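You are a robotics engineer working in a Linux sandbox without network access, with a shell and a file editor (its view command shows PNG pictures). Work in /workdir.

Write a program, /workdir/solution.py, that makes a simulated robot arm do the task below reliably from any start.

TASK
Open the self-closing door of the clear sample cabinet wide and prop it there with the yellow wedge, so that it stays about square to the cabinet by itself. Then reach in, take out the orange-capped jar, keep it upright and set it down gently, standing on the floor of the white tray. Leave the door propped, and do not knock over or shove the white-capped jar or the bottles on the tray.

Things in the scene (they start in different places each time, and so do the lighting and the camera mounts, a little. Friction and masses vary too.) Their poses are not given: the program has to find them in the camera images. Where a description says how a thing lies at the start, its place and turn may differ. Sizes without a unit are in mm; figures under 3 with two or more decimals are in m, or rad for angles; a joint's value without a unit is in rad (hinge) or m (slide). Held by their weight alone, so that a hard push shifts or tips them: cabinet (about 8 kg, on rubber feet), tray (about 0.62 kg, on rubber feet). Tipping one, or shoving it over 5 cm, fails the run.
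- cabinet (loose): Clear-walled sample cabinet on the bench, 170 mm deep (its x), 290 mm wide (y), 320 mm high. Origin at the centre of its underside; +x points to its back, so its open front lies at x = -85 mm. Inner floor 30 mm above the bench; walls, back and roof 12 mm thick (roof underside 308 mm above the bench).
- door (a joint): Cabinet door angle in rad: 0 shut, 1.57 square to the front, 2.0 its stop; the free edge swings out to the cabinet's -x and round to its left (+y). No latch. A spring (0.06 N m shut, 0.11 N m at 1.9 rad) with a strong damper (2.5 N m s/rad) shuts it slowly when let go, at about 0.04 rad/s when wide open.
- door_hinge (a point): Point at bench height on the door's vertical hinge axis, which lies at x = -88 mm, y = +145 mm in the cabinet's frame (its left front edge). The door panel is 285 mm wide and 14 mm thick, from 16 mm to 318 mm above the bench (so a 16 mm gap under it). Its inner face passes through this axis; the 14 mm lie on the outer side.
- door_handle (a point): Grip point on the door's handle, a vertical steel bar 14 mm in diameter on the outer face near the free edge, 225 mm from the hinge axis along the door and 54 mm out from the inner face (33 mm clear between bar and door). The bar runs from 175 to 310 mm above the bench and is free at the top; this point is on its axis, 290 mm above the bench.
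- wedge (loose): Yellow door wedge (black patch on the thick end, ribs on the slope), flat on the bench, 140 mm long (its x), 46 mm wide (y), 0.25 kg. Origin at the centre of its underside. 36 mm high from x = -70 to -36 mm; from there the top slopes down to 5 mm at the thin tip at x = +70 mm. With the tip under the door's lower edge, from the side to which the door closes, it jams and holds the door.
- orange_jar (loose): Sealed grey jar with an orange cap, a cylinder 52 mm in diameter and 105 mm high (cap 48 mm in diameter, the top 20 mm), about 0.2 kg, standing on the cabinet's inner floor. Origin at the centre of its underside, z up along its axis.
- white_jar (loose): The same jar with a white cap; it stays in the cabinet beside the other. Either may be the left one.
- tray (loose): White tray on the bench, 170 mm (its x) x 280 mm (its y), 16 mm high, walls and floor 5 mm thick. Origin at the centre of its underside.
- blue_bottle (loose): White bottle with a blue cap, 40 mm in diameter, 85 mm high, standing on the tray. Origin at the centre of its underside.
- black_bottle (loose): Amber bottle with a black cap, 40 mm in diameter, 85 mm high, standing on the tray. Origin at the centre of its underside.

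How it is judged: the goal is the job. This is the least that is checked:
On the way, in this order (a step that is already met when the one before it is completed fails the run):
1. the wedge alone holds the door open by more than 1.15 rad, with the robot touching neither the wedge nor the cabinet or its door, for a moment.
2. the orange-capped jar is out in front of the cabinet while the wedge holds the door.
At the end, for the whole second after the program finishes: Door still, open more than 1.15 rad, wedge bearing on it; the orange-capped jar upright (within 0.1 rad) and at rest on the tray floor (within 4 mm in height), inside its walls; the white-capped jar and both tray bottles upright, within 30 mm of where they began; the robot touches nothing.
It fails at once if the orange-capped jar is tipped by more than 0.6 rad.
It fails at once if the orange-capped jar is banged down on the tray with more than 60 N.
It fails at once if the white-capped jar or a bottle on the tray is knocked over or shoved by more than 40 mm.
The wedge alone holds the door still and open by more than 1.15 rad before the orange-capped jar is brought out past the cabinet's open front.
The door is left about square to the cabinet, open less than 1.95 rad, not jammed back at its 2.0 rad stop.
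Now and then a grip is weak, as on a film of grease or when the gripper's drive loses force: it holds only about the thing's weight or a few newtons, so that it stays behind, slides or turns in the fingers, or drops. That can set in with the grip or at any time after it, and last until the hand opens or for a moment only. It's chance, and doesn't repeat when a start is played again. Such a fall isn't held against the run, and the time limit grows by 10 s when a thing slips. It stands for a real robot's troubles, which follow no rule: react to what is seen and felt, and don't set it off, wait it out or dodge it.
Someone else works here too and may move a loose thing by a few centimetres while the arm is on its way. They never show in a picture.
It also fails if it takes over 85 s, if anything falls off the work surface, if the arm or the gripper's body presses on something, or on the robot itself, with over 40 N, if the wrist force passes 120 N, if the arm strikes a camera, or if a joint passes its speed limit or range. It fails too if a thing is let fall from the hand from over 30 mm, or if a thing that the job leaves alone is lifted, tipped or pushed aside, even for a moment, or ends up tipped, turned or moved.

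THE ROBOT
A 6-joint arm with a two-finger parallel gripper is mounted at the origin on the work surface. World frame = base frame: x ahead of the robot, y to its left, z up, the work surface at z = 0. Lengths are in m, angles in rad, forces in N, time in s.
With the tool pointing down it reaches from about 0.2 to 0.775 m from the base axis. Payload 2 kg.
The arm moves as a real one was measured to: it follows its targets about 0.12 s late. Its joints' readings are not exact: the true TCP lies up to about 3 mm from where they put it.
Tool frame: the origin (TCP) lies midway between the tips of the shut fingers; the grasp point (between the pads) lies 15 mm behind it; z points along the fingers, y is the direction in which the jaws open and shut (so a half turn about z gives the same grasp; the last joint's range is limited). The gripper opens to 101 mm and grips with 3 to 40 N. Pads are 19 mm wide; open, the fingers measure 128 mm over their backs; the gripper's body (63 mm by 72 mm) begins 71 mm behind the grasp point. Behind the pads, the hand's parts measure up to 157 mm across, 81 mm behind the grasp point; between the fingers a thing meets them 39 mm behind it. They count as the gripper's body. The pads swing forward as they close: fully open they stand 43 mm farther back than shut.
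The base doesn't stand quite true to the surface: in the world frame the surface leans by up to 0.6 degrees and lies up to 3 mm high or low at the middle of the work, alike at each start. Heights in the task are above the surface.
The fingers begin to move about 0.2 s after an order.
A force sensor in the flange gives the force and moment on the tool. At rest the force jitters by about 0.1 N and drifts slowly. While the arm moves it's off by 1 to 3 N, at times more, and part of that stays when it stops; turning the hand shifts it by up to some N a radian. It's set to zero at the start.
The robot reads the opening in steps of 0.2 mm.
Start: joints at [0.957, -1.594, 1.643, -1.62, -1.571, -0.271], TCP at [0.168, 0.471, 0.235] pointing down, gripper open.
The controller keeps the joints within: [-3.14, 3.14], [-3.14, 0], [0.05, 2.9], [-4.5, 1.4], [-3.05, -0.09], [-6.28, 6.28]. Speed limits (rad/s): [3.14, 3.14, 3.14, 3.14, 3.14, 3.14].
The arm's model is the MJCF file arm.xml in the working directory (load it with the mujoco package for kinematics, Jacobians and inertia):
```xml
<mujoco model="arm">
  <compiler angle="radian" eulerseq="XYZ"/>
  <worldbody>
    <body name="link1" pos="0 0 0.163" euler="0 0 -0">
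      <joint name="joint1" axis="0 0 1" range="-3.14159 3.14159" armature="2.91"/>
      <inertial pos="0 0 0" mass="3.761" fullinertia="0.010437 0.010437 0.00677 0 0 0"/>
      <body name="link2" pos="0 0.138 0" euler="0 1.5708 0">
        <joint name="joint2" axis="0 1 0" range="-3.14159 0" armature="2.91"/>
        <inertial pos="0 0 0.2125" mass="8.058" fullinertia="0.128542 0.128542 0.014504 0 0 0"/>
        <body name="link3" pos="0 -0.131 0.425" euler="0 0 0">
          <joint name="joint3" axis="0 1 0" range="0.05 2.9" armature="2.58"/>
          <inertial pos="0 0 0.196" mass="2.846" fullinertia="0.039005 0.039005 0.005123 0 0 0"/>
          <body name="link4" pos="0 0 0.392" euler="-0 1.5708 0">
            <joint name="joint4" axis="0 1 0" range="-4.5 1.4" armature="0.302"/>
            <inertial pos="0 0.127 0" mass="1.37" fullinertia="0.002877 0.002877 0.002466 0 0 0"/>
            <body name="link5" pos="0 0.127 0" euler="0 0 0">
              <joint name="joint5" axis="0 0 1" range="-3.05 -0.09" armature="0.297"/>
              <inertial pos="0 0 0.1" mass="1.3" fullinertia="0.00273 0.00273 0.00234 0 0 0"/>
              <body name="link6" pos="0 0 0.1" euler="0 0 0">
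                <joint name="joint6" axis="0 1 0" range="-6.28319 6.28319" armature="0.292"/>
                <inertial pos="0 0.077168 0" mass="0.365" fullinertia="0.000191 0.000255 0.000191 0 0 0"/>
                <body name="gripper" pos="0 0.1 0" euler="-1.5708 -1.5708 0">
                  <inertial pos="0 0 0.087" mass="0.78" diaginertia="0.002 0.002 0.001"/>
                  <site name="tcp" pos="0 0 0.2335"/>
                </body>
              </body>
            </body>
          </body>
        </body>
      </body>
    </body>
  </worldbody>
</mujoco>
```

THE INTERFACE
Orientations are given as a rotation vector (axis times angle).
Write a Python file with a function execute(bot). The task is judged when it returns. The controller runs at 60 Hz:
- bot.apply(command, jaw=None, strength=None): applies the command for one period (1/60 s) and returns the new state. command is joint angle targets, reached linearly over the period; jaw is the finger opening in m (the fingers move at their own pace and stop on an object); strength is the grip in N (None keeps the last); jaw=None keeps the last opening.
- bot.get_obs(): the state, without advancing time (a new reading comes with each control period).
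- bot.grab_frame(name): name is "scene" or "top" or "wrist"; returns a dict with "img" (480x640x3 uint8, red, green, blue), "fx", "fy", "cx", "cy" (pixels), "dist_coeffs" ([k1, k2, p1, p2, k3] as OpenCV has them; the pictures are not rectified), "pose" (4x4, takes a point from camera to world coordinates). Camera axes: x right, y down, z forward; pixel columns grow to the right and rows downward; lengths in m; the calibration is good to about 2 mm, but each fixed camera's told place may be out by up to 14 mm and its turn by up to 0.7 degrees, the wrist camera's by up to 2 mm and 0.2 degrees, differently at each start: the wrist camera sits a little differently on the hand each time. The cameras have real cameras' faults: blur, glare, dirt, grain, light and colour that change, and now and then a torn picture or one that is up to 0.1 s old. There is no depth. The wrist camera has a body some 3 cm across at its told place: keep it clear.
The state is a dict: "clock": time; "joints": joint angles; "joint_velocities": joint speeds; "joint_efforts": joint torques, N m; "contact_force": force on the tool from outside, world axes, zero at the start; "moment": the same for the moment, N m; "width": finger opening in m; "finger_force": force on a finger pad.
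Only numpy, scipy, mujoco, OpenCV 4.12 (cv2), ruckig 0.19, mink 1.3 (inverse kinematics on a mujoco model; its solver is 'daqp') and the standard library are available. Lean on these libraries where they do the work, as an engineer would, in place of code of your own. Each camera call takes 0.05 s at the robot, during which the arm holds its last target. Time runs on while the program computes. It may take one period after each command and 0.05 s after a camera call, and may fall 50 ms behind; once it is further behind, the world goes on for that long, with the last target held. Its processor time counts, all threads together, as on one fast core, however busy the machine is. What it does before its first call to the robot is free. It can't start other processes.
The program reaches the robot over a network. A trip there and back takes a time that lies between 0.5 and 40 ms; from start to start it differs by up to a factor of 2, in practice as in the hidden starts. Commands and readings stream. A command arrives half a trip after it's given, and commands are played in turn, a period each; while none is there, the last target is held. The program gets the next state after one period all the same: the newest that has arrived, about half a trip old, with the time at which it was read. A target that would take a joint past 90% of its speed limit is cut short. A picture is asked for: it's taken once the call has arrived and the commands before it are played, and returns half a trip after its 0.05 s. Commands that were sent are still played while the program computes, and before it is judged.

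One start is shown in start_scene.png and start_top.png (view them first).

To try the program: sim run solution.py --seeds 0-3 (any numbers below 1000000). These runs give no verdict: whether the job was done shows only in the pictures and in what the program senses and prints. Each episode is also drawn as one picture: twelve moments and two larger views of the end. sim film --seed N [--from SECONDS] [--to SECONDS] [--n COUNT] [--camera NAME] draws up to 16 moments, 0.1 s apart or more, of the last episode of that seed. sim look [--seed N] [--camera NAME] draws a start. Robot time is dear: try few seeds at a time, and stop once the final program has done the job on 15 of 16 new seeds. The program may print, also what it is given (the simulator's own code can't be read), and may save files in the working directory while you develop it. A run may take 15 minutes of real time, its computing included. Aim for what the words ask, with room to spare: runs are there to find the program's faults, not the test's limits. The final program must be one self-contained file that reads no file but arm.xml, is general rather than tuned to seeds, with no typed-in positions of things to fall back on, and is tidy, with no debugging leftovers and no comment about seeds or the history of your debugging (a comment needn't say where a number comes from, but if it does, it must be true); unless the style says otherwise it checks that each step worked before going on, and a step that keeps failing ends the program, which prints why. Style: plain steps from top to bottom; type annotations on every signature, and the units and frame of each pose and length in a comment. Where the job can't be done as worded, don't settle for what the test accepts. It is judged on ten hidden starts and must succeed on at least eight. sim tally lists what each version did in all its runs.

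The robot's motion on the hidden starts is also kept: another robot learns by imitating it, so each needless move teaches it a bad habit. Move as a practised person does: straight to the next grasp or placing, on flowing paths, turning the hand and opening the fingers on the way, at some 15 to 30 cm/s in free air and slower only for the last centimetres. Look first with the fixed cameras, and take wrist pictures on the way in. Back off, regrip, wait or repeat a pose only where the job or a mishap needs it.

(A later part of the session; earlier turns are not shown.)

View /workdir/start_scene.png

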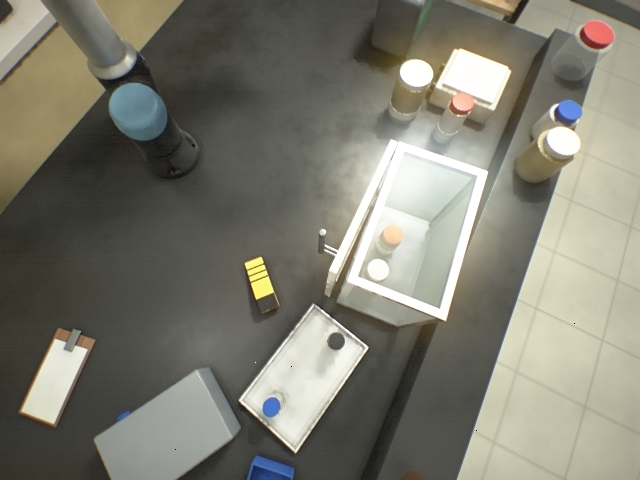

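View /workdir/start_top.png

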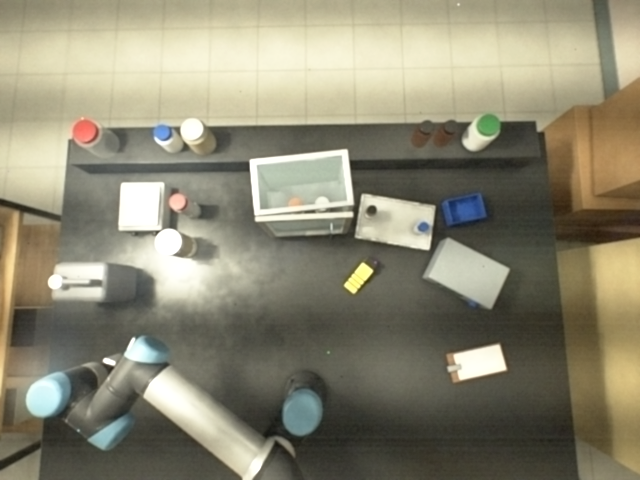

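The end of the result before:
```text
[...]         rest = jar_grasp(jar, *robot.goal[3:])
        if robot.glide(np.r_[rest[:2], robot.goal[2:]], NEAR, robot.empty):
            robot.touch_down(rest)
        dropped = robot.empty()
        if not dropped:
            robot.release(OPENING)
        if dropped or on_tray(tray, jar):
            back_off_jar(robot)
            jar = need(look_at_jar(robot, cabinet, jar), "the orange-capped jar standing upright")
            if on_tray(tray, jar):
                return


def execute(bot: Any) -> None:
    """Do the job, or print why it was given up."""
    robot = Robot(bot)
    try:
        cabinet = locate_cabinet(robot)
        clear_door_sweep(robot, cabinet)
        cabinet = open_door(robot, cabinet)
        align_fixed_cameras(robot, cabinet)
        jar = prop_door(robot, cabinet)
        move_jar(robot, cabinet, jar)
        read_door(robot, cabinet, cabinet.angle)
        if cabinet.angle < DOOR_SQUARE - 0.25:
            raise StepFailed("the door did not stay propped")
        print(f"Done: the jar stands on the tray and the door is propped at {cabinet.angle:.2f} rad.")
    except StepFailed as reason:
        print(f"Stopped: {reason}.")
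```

```bash
cd /workdir && sim run solution.py --seeds 208-215
```

View /workdir/pics/film_92_206.png

```text
seed 208: ran (32.22 s, 0.16 s of it while the program computed)
  peaks (forces smoothed over 0.04 s; joint_speed as a share of its limit): {'wrist_N': 17.16, 'joint_speed': 0.48}
  printed:
    Done: the jar stands on the tray and the door is propped at 1.61 rad.
seed 209: ran (31.13 s, 0.07 s of it while the program computed)
  peaks (forces smoothed over 0.04 s; joint_speed as a share of its limit): {'wrist_N': 16.74, 'joint_speed': 0.49}
  printed:
    Done: the jar stands on the tray and the door is propped at 1.60 rad.
seed 210: ran (30.99 s, 0.08 s of it while the program computed)
  peaks (forces smoothed over 0.04 s; joint_speed as a share of its limit): {'wrist_N': 16.76, 'joint_speed': 0.46}; upsets: ['wedge was moved 23 mm at 11.1 s']
  printed:
    Done: the jar stands on the tray and the door is propped at 1.57 rad.
seed 211: ran (31.81 s, 0.07 s of it while the program computed)
  peaks (forces smoothed over 0.04 s; joint_speed as a share of its limit): {'wrist_N': 20.84, 'joint_speed': 0.57}; upsets: ['wedge was moved 22 mm at 11.4 s']
  printed:
    Done: the jar stands on the tray and the door is propped at 1.55 rad.
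seed 212: ran (30.6 s, 0.07 s of it while the program computed)
  peaks (forces smoothed over 0.04 s; joint_speed as a share of its limit): {'wrist_N': 17.35, 'joint_speed': 0.48}
  printed:
    Done: the jar stands on the tray and the door is propped at 1.57 rad.
seed 213: ran (32.77 s, 0.07 s of it while the program computed)
  peaks (forces smoothed over 0.04 s; joint_speed as a share of its limit): {'wrist_N': 9.28, 'joint_speed': 0.45}
  printed:
    Done: the jar stands on the tray and the door is propped at 1.54 rad.
seed 214: ran (30.38 s, 0.07 s of it while the program computed)
  peaks (forces smoothed over 0.04 s; joint_speed as a share of its limit): {'wrist_N': 20.12, 'joint_speed': 0.46}; upsets: ['wedge was moved 24 mm at 11.1 s']
  printed:
    Done: the jar stands on the tray and the door is propped at 1.58 rad.
seed 215: ran (36.58 s, 0.07 s of it while the program computed)
  peaks (forces smoothed over 0.04 s; joint_speed as a share of its limit): {'wrist_N': 32.2, 'joint_speed': 0.49}; upsets: ['wedge was moved 25 mm at 2.2 s']
  printed:
    Done: the jar stands on the tray and the door is propped at 1.59 rad.
seed 208 drawn, picture: /workdir/pics/film_100_208.png
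seed 209 drawn, picture: /workdir/pics/film_100_209.png
seed 210 drawn, picture: /workdir/pics/film_100_210.png
seed 211 drawn, picture: /workdir/pics/film_100_211.png
seed 212 drawn, picture: /workdir/pics/film_100_212.png
seed 213 drawn, picture: /workdir/pics/film_100_213.png
seed 214 drawn, picture: /workdir/pics/film_100_214.png
seed 215 drawn, picture: /workdir/pics/film_100_215.png
8 run
```

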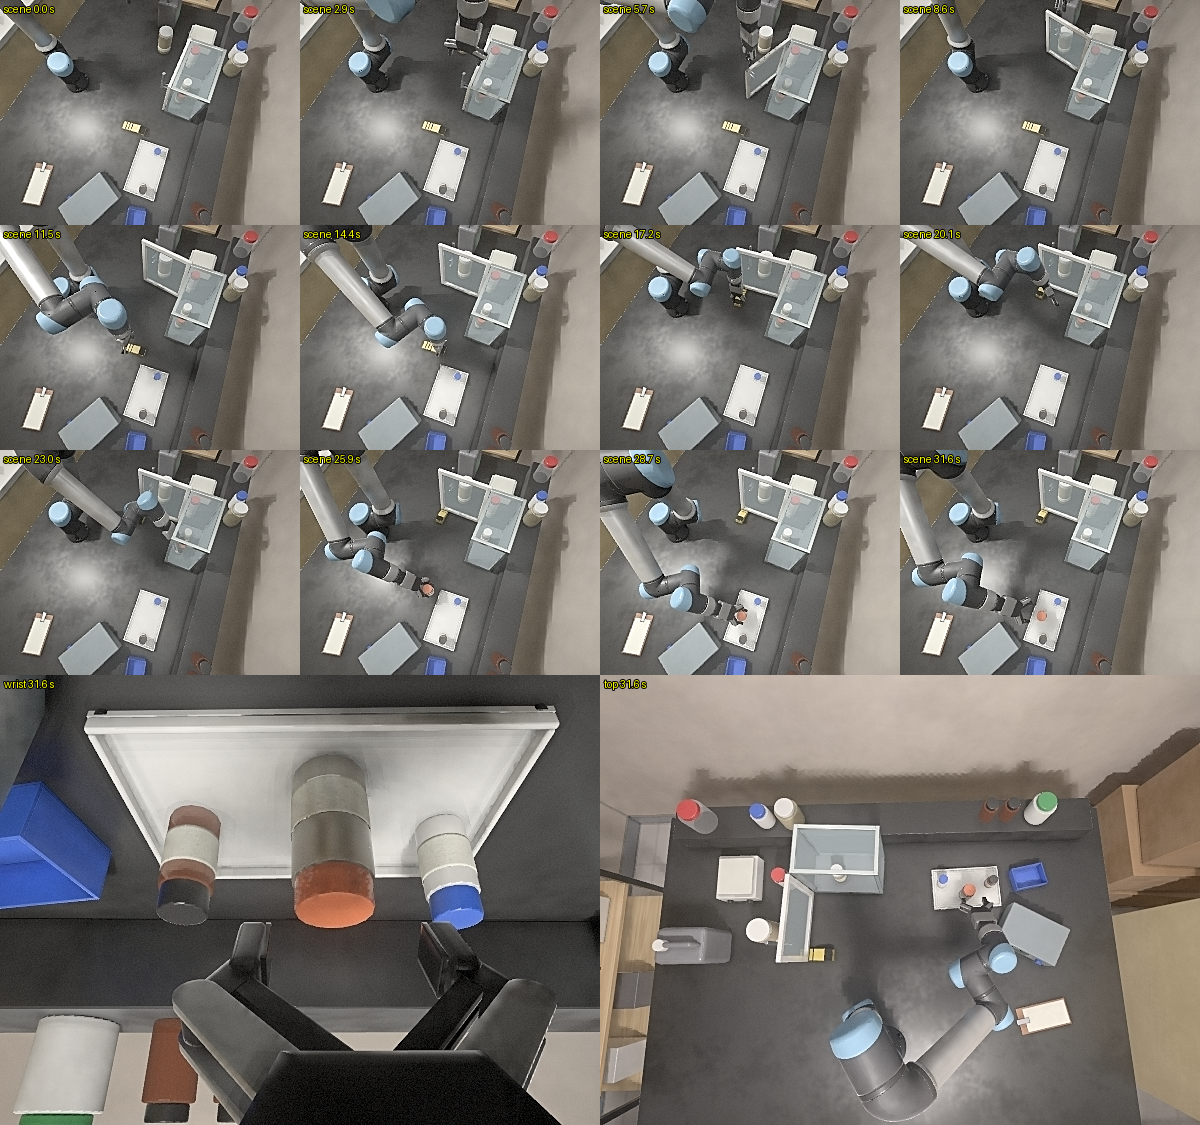

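```bash
cd /workdir && python -c "
import cv2,glob,numpy as np
for name,seeds in (('a',range(200,208)),('b',range(208,216))):
    t=[]
    for s in seeds:
        f=sorted(glob.glob(f'pics/film_*_{s}.png'))[-1]
        im=cv2.imread(f)[675:]
        im=cv2.resize(im,(900,338),interpolation=cv2.INTER_AREA)
        cv2.putText(im,str(s),(380,30),0,1,(0,255,255),2);t.append(im)
    cv2.imwrite(f'pics/ends_{name}.png',np.vstack([np.hstack(t[i:i+2]) for i in range(0,8,2)]))
"; sim tally | tail -30
```

View /workdir/pics/ends_a.png

View /workdir/pics/ends_b.png

View /workdir/pics/film_100_215.png

```text
versions 1-4: 45 runs
version 5, dev/run.py: 3 runs, on seeds 1-3; peak wrist force 17 N, highest fall 0 mm, largest shift of a thing to be left alone 0 mm
version 6, dev/run.py: 4 runs, on seeds 0,4-6; peak wrist force 21 N, highest fall 0 mm, largest shift of a thing to be left alone 0 mm
version 7, dev/run.py: 2 runs, on seeds 8-9; peak wrist force 18 N, highest fall 17 mm, largest shift of a thing to be left alone 0 mm
version 8, dev/run.py: 4 runs, on seeds 0,8,108-109; peak wrist force 21 N, highest fall 0 mm, largest shift of a thing to be left alone 0 mm
version 9, dev/run.py: 8 runs, on seeds 10-17; peak wrist force 21 N, highest fall 0 mm, largest shift of a thing to be left alone 1 mm
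version 10, dev/run.py: 3 runs, on seeds 0,8,17; peak wrist force 19 N, highest fall 0 mm, largest shift of a thing to be left alone 0 mm
version 11, dev/run.py: 8 runs, on seeds 100-107; peak wrist force 26 N, highest fall 0 mm, largest shift of a thing to be left alone 1 mm
version 12, dev/run.py: 2 runs, on seeds 18-19; peak wrist force 18 N, highest fall 10 mm, largest shift of a thing to be left alone 0 mm
version 13, dev/run.py: 3 runs, on seeds 8,17-18; peak wrist force 20 N, highest fall 0 mm, largest shift of a thing to be left alone 1 mm
version 14, dev/run.py: 1 runs, on seeds 18; peak wrist force 20 N, highest fall 0 mm, largest shift of a thing to be left alone 1 mm
version 15, dev/run.py: 1 runs, on seeds 20; peak wrist force 16 N, highest fall 0 mm, largest shift of a thing to be left alone 0 mm
version 16, solution.py as it stands: 16 runs, on seeds 200-215; peak wrist force 32 N, highest fall 0 mm, largest shift of a thing to be left alone 1 mm
```

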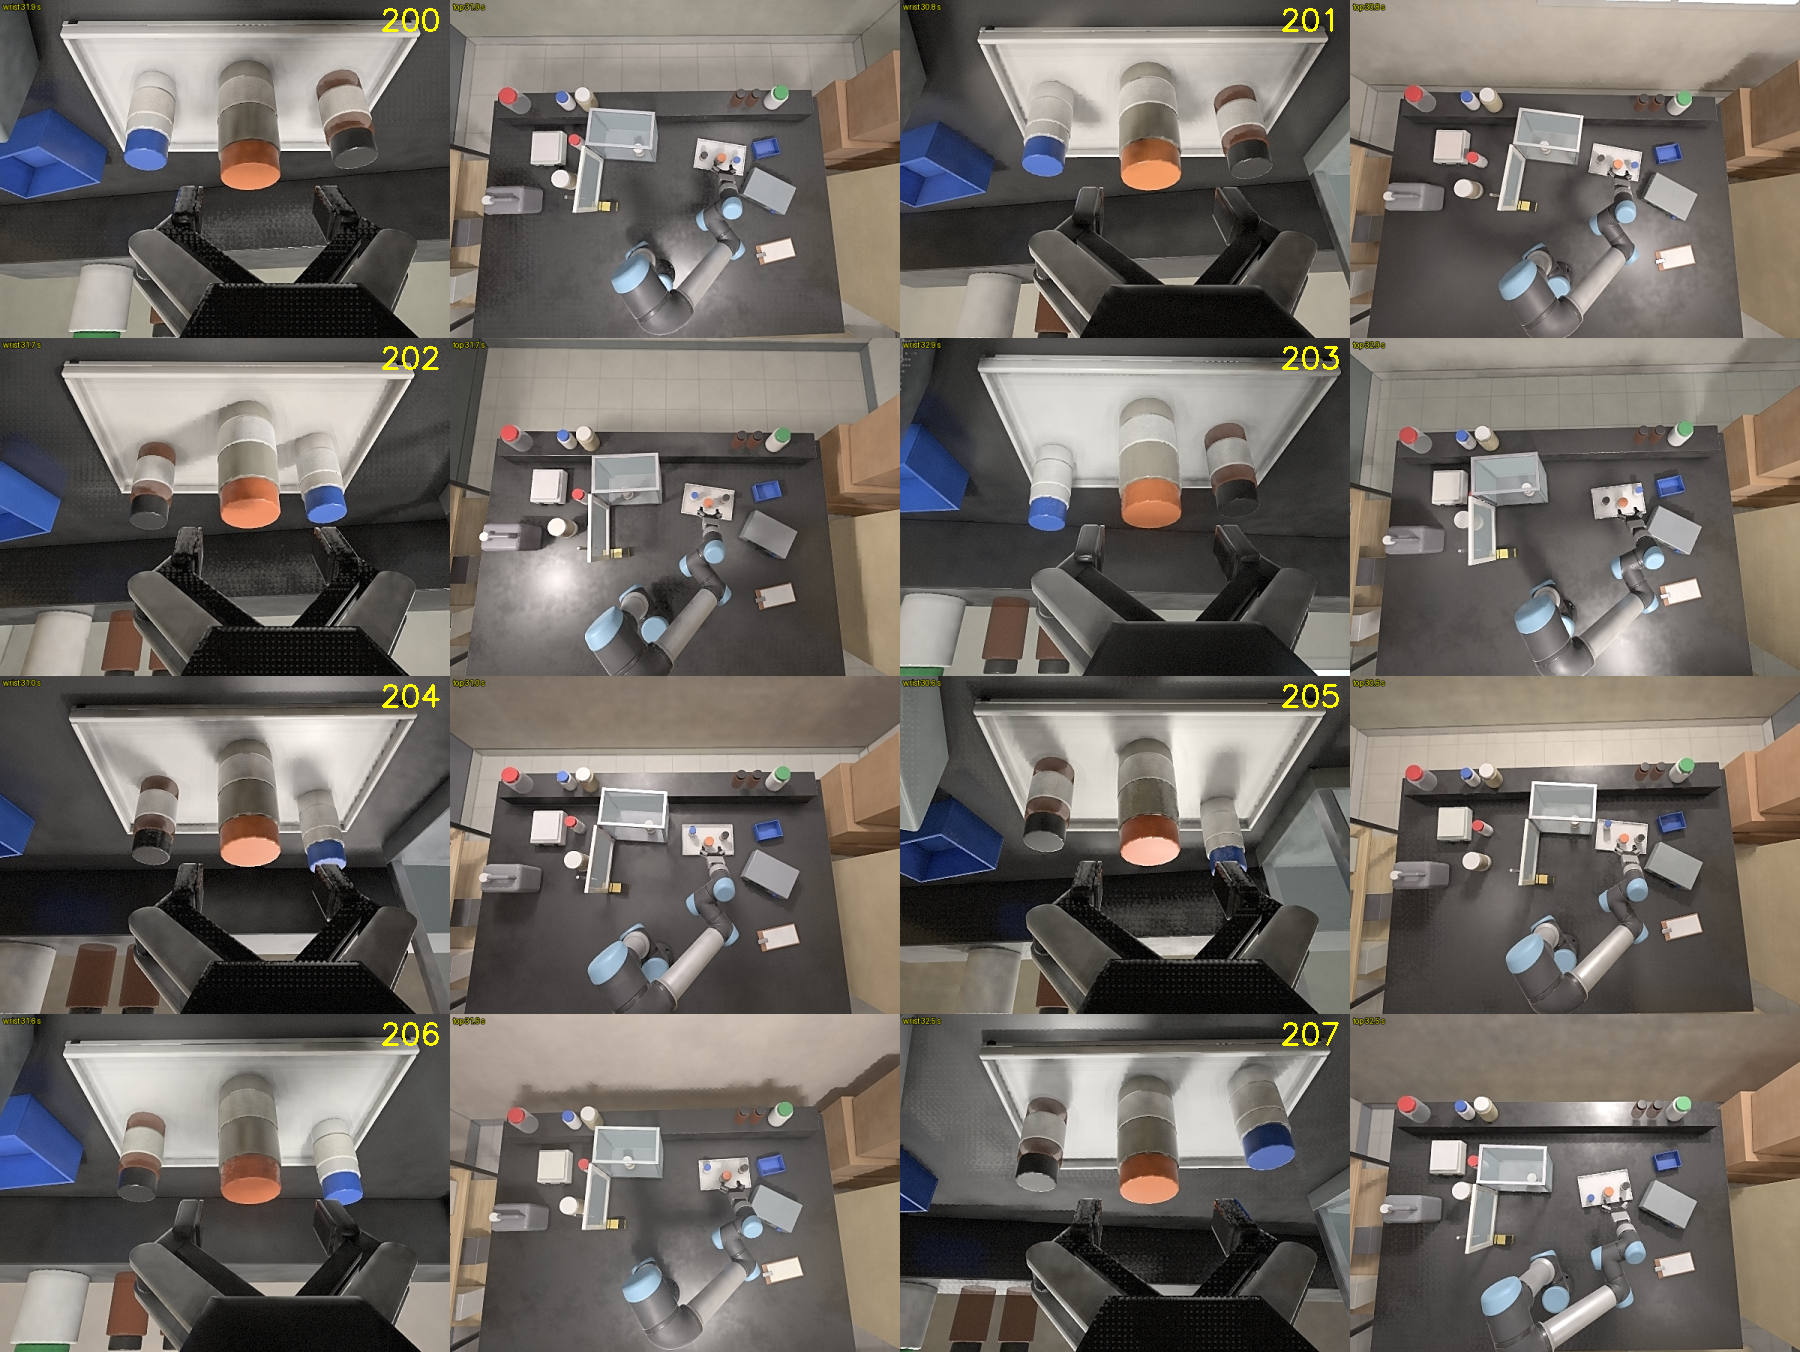

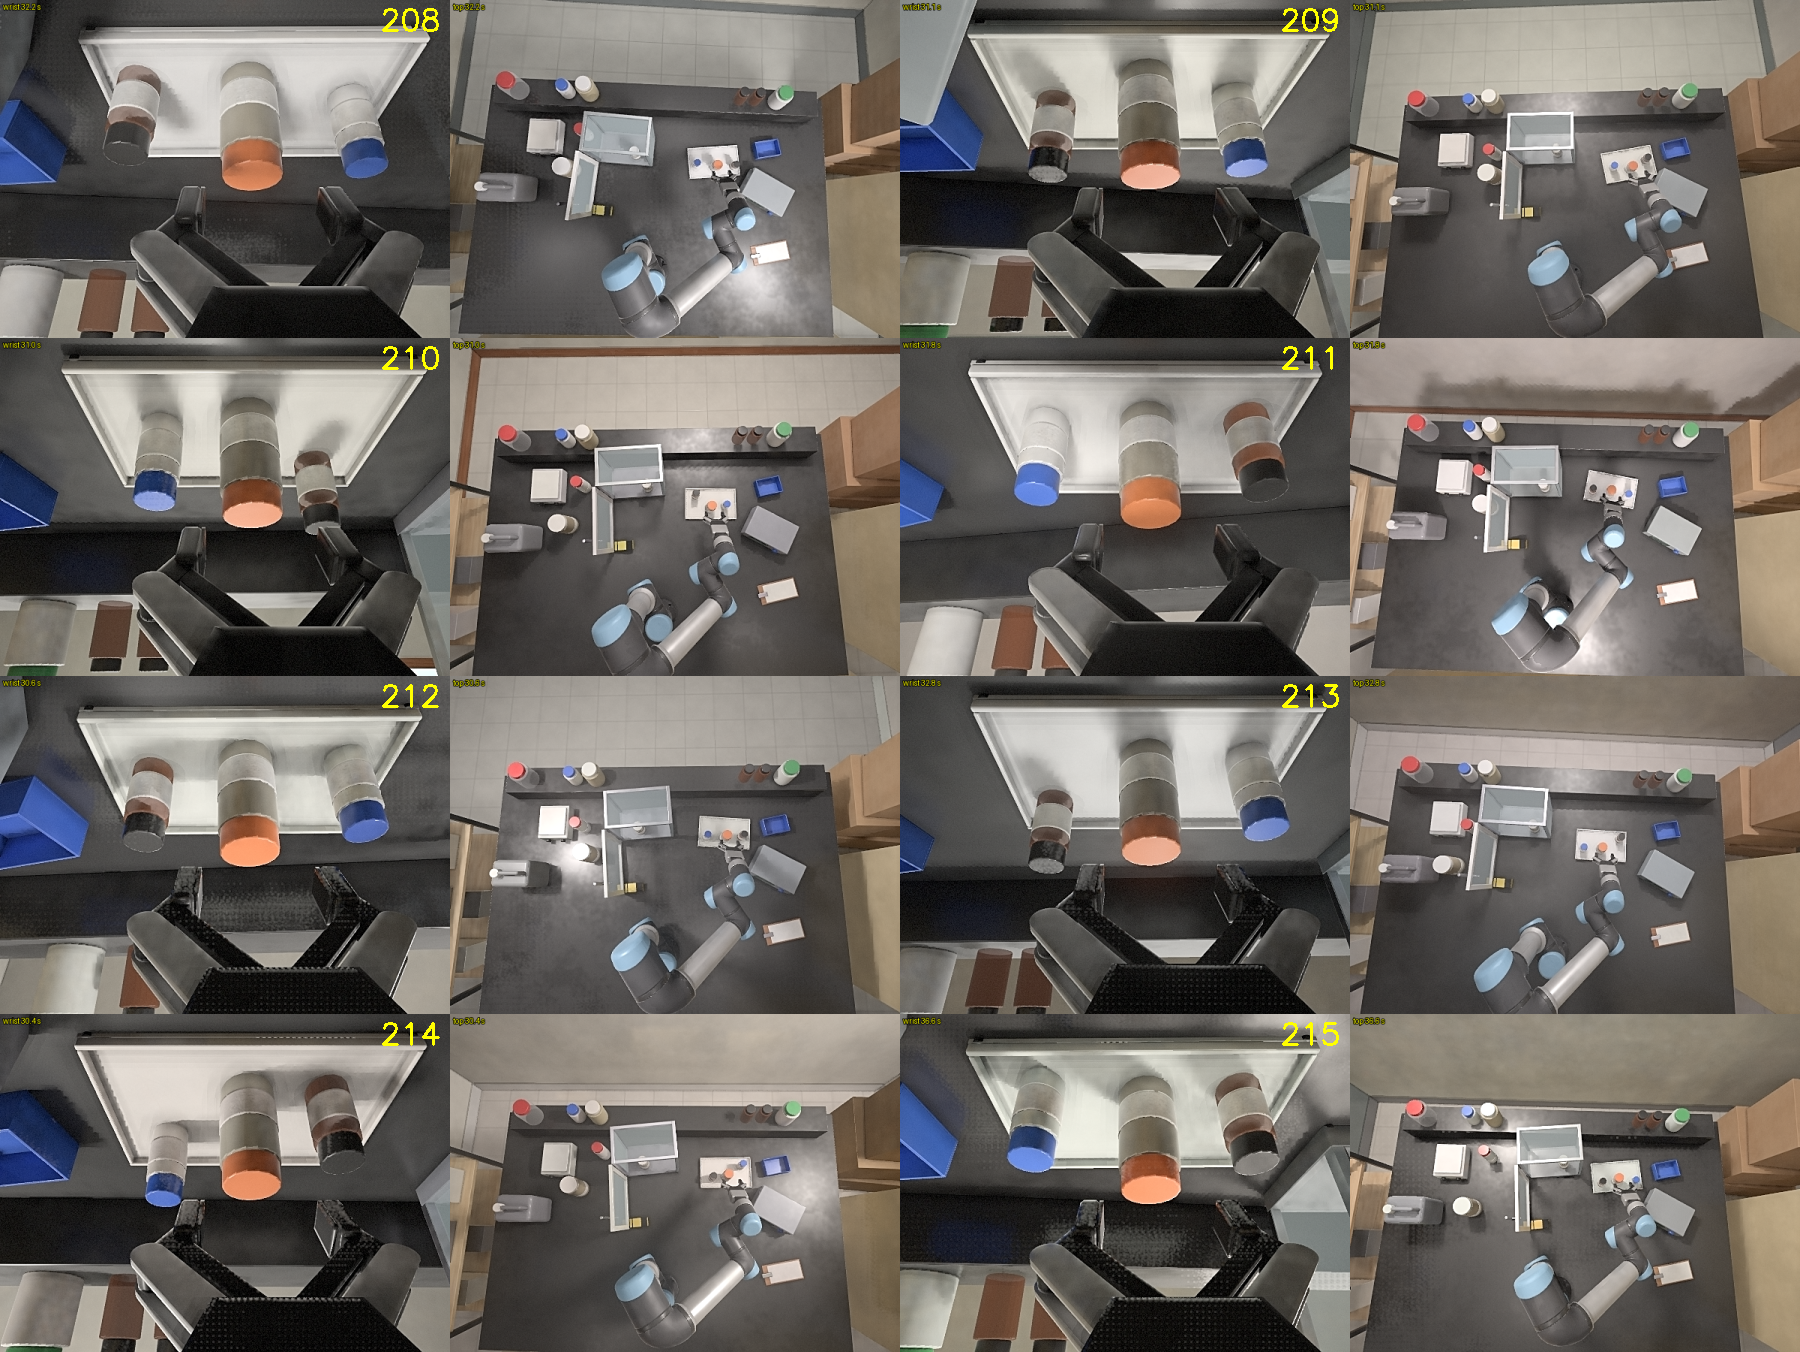

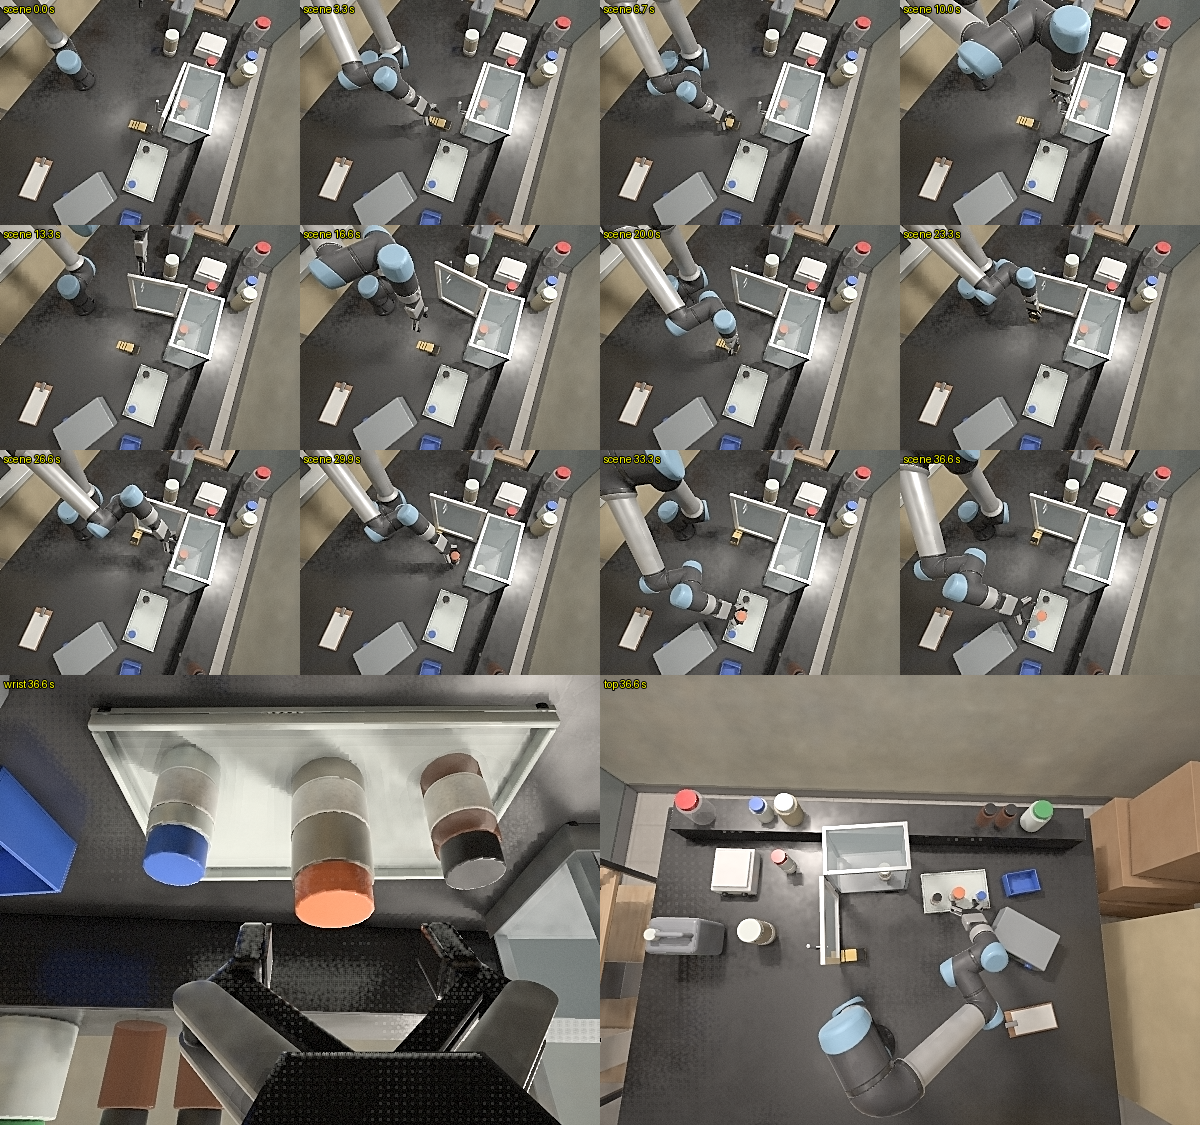

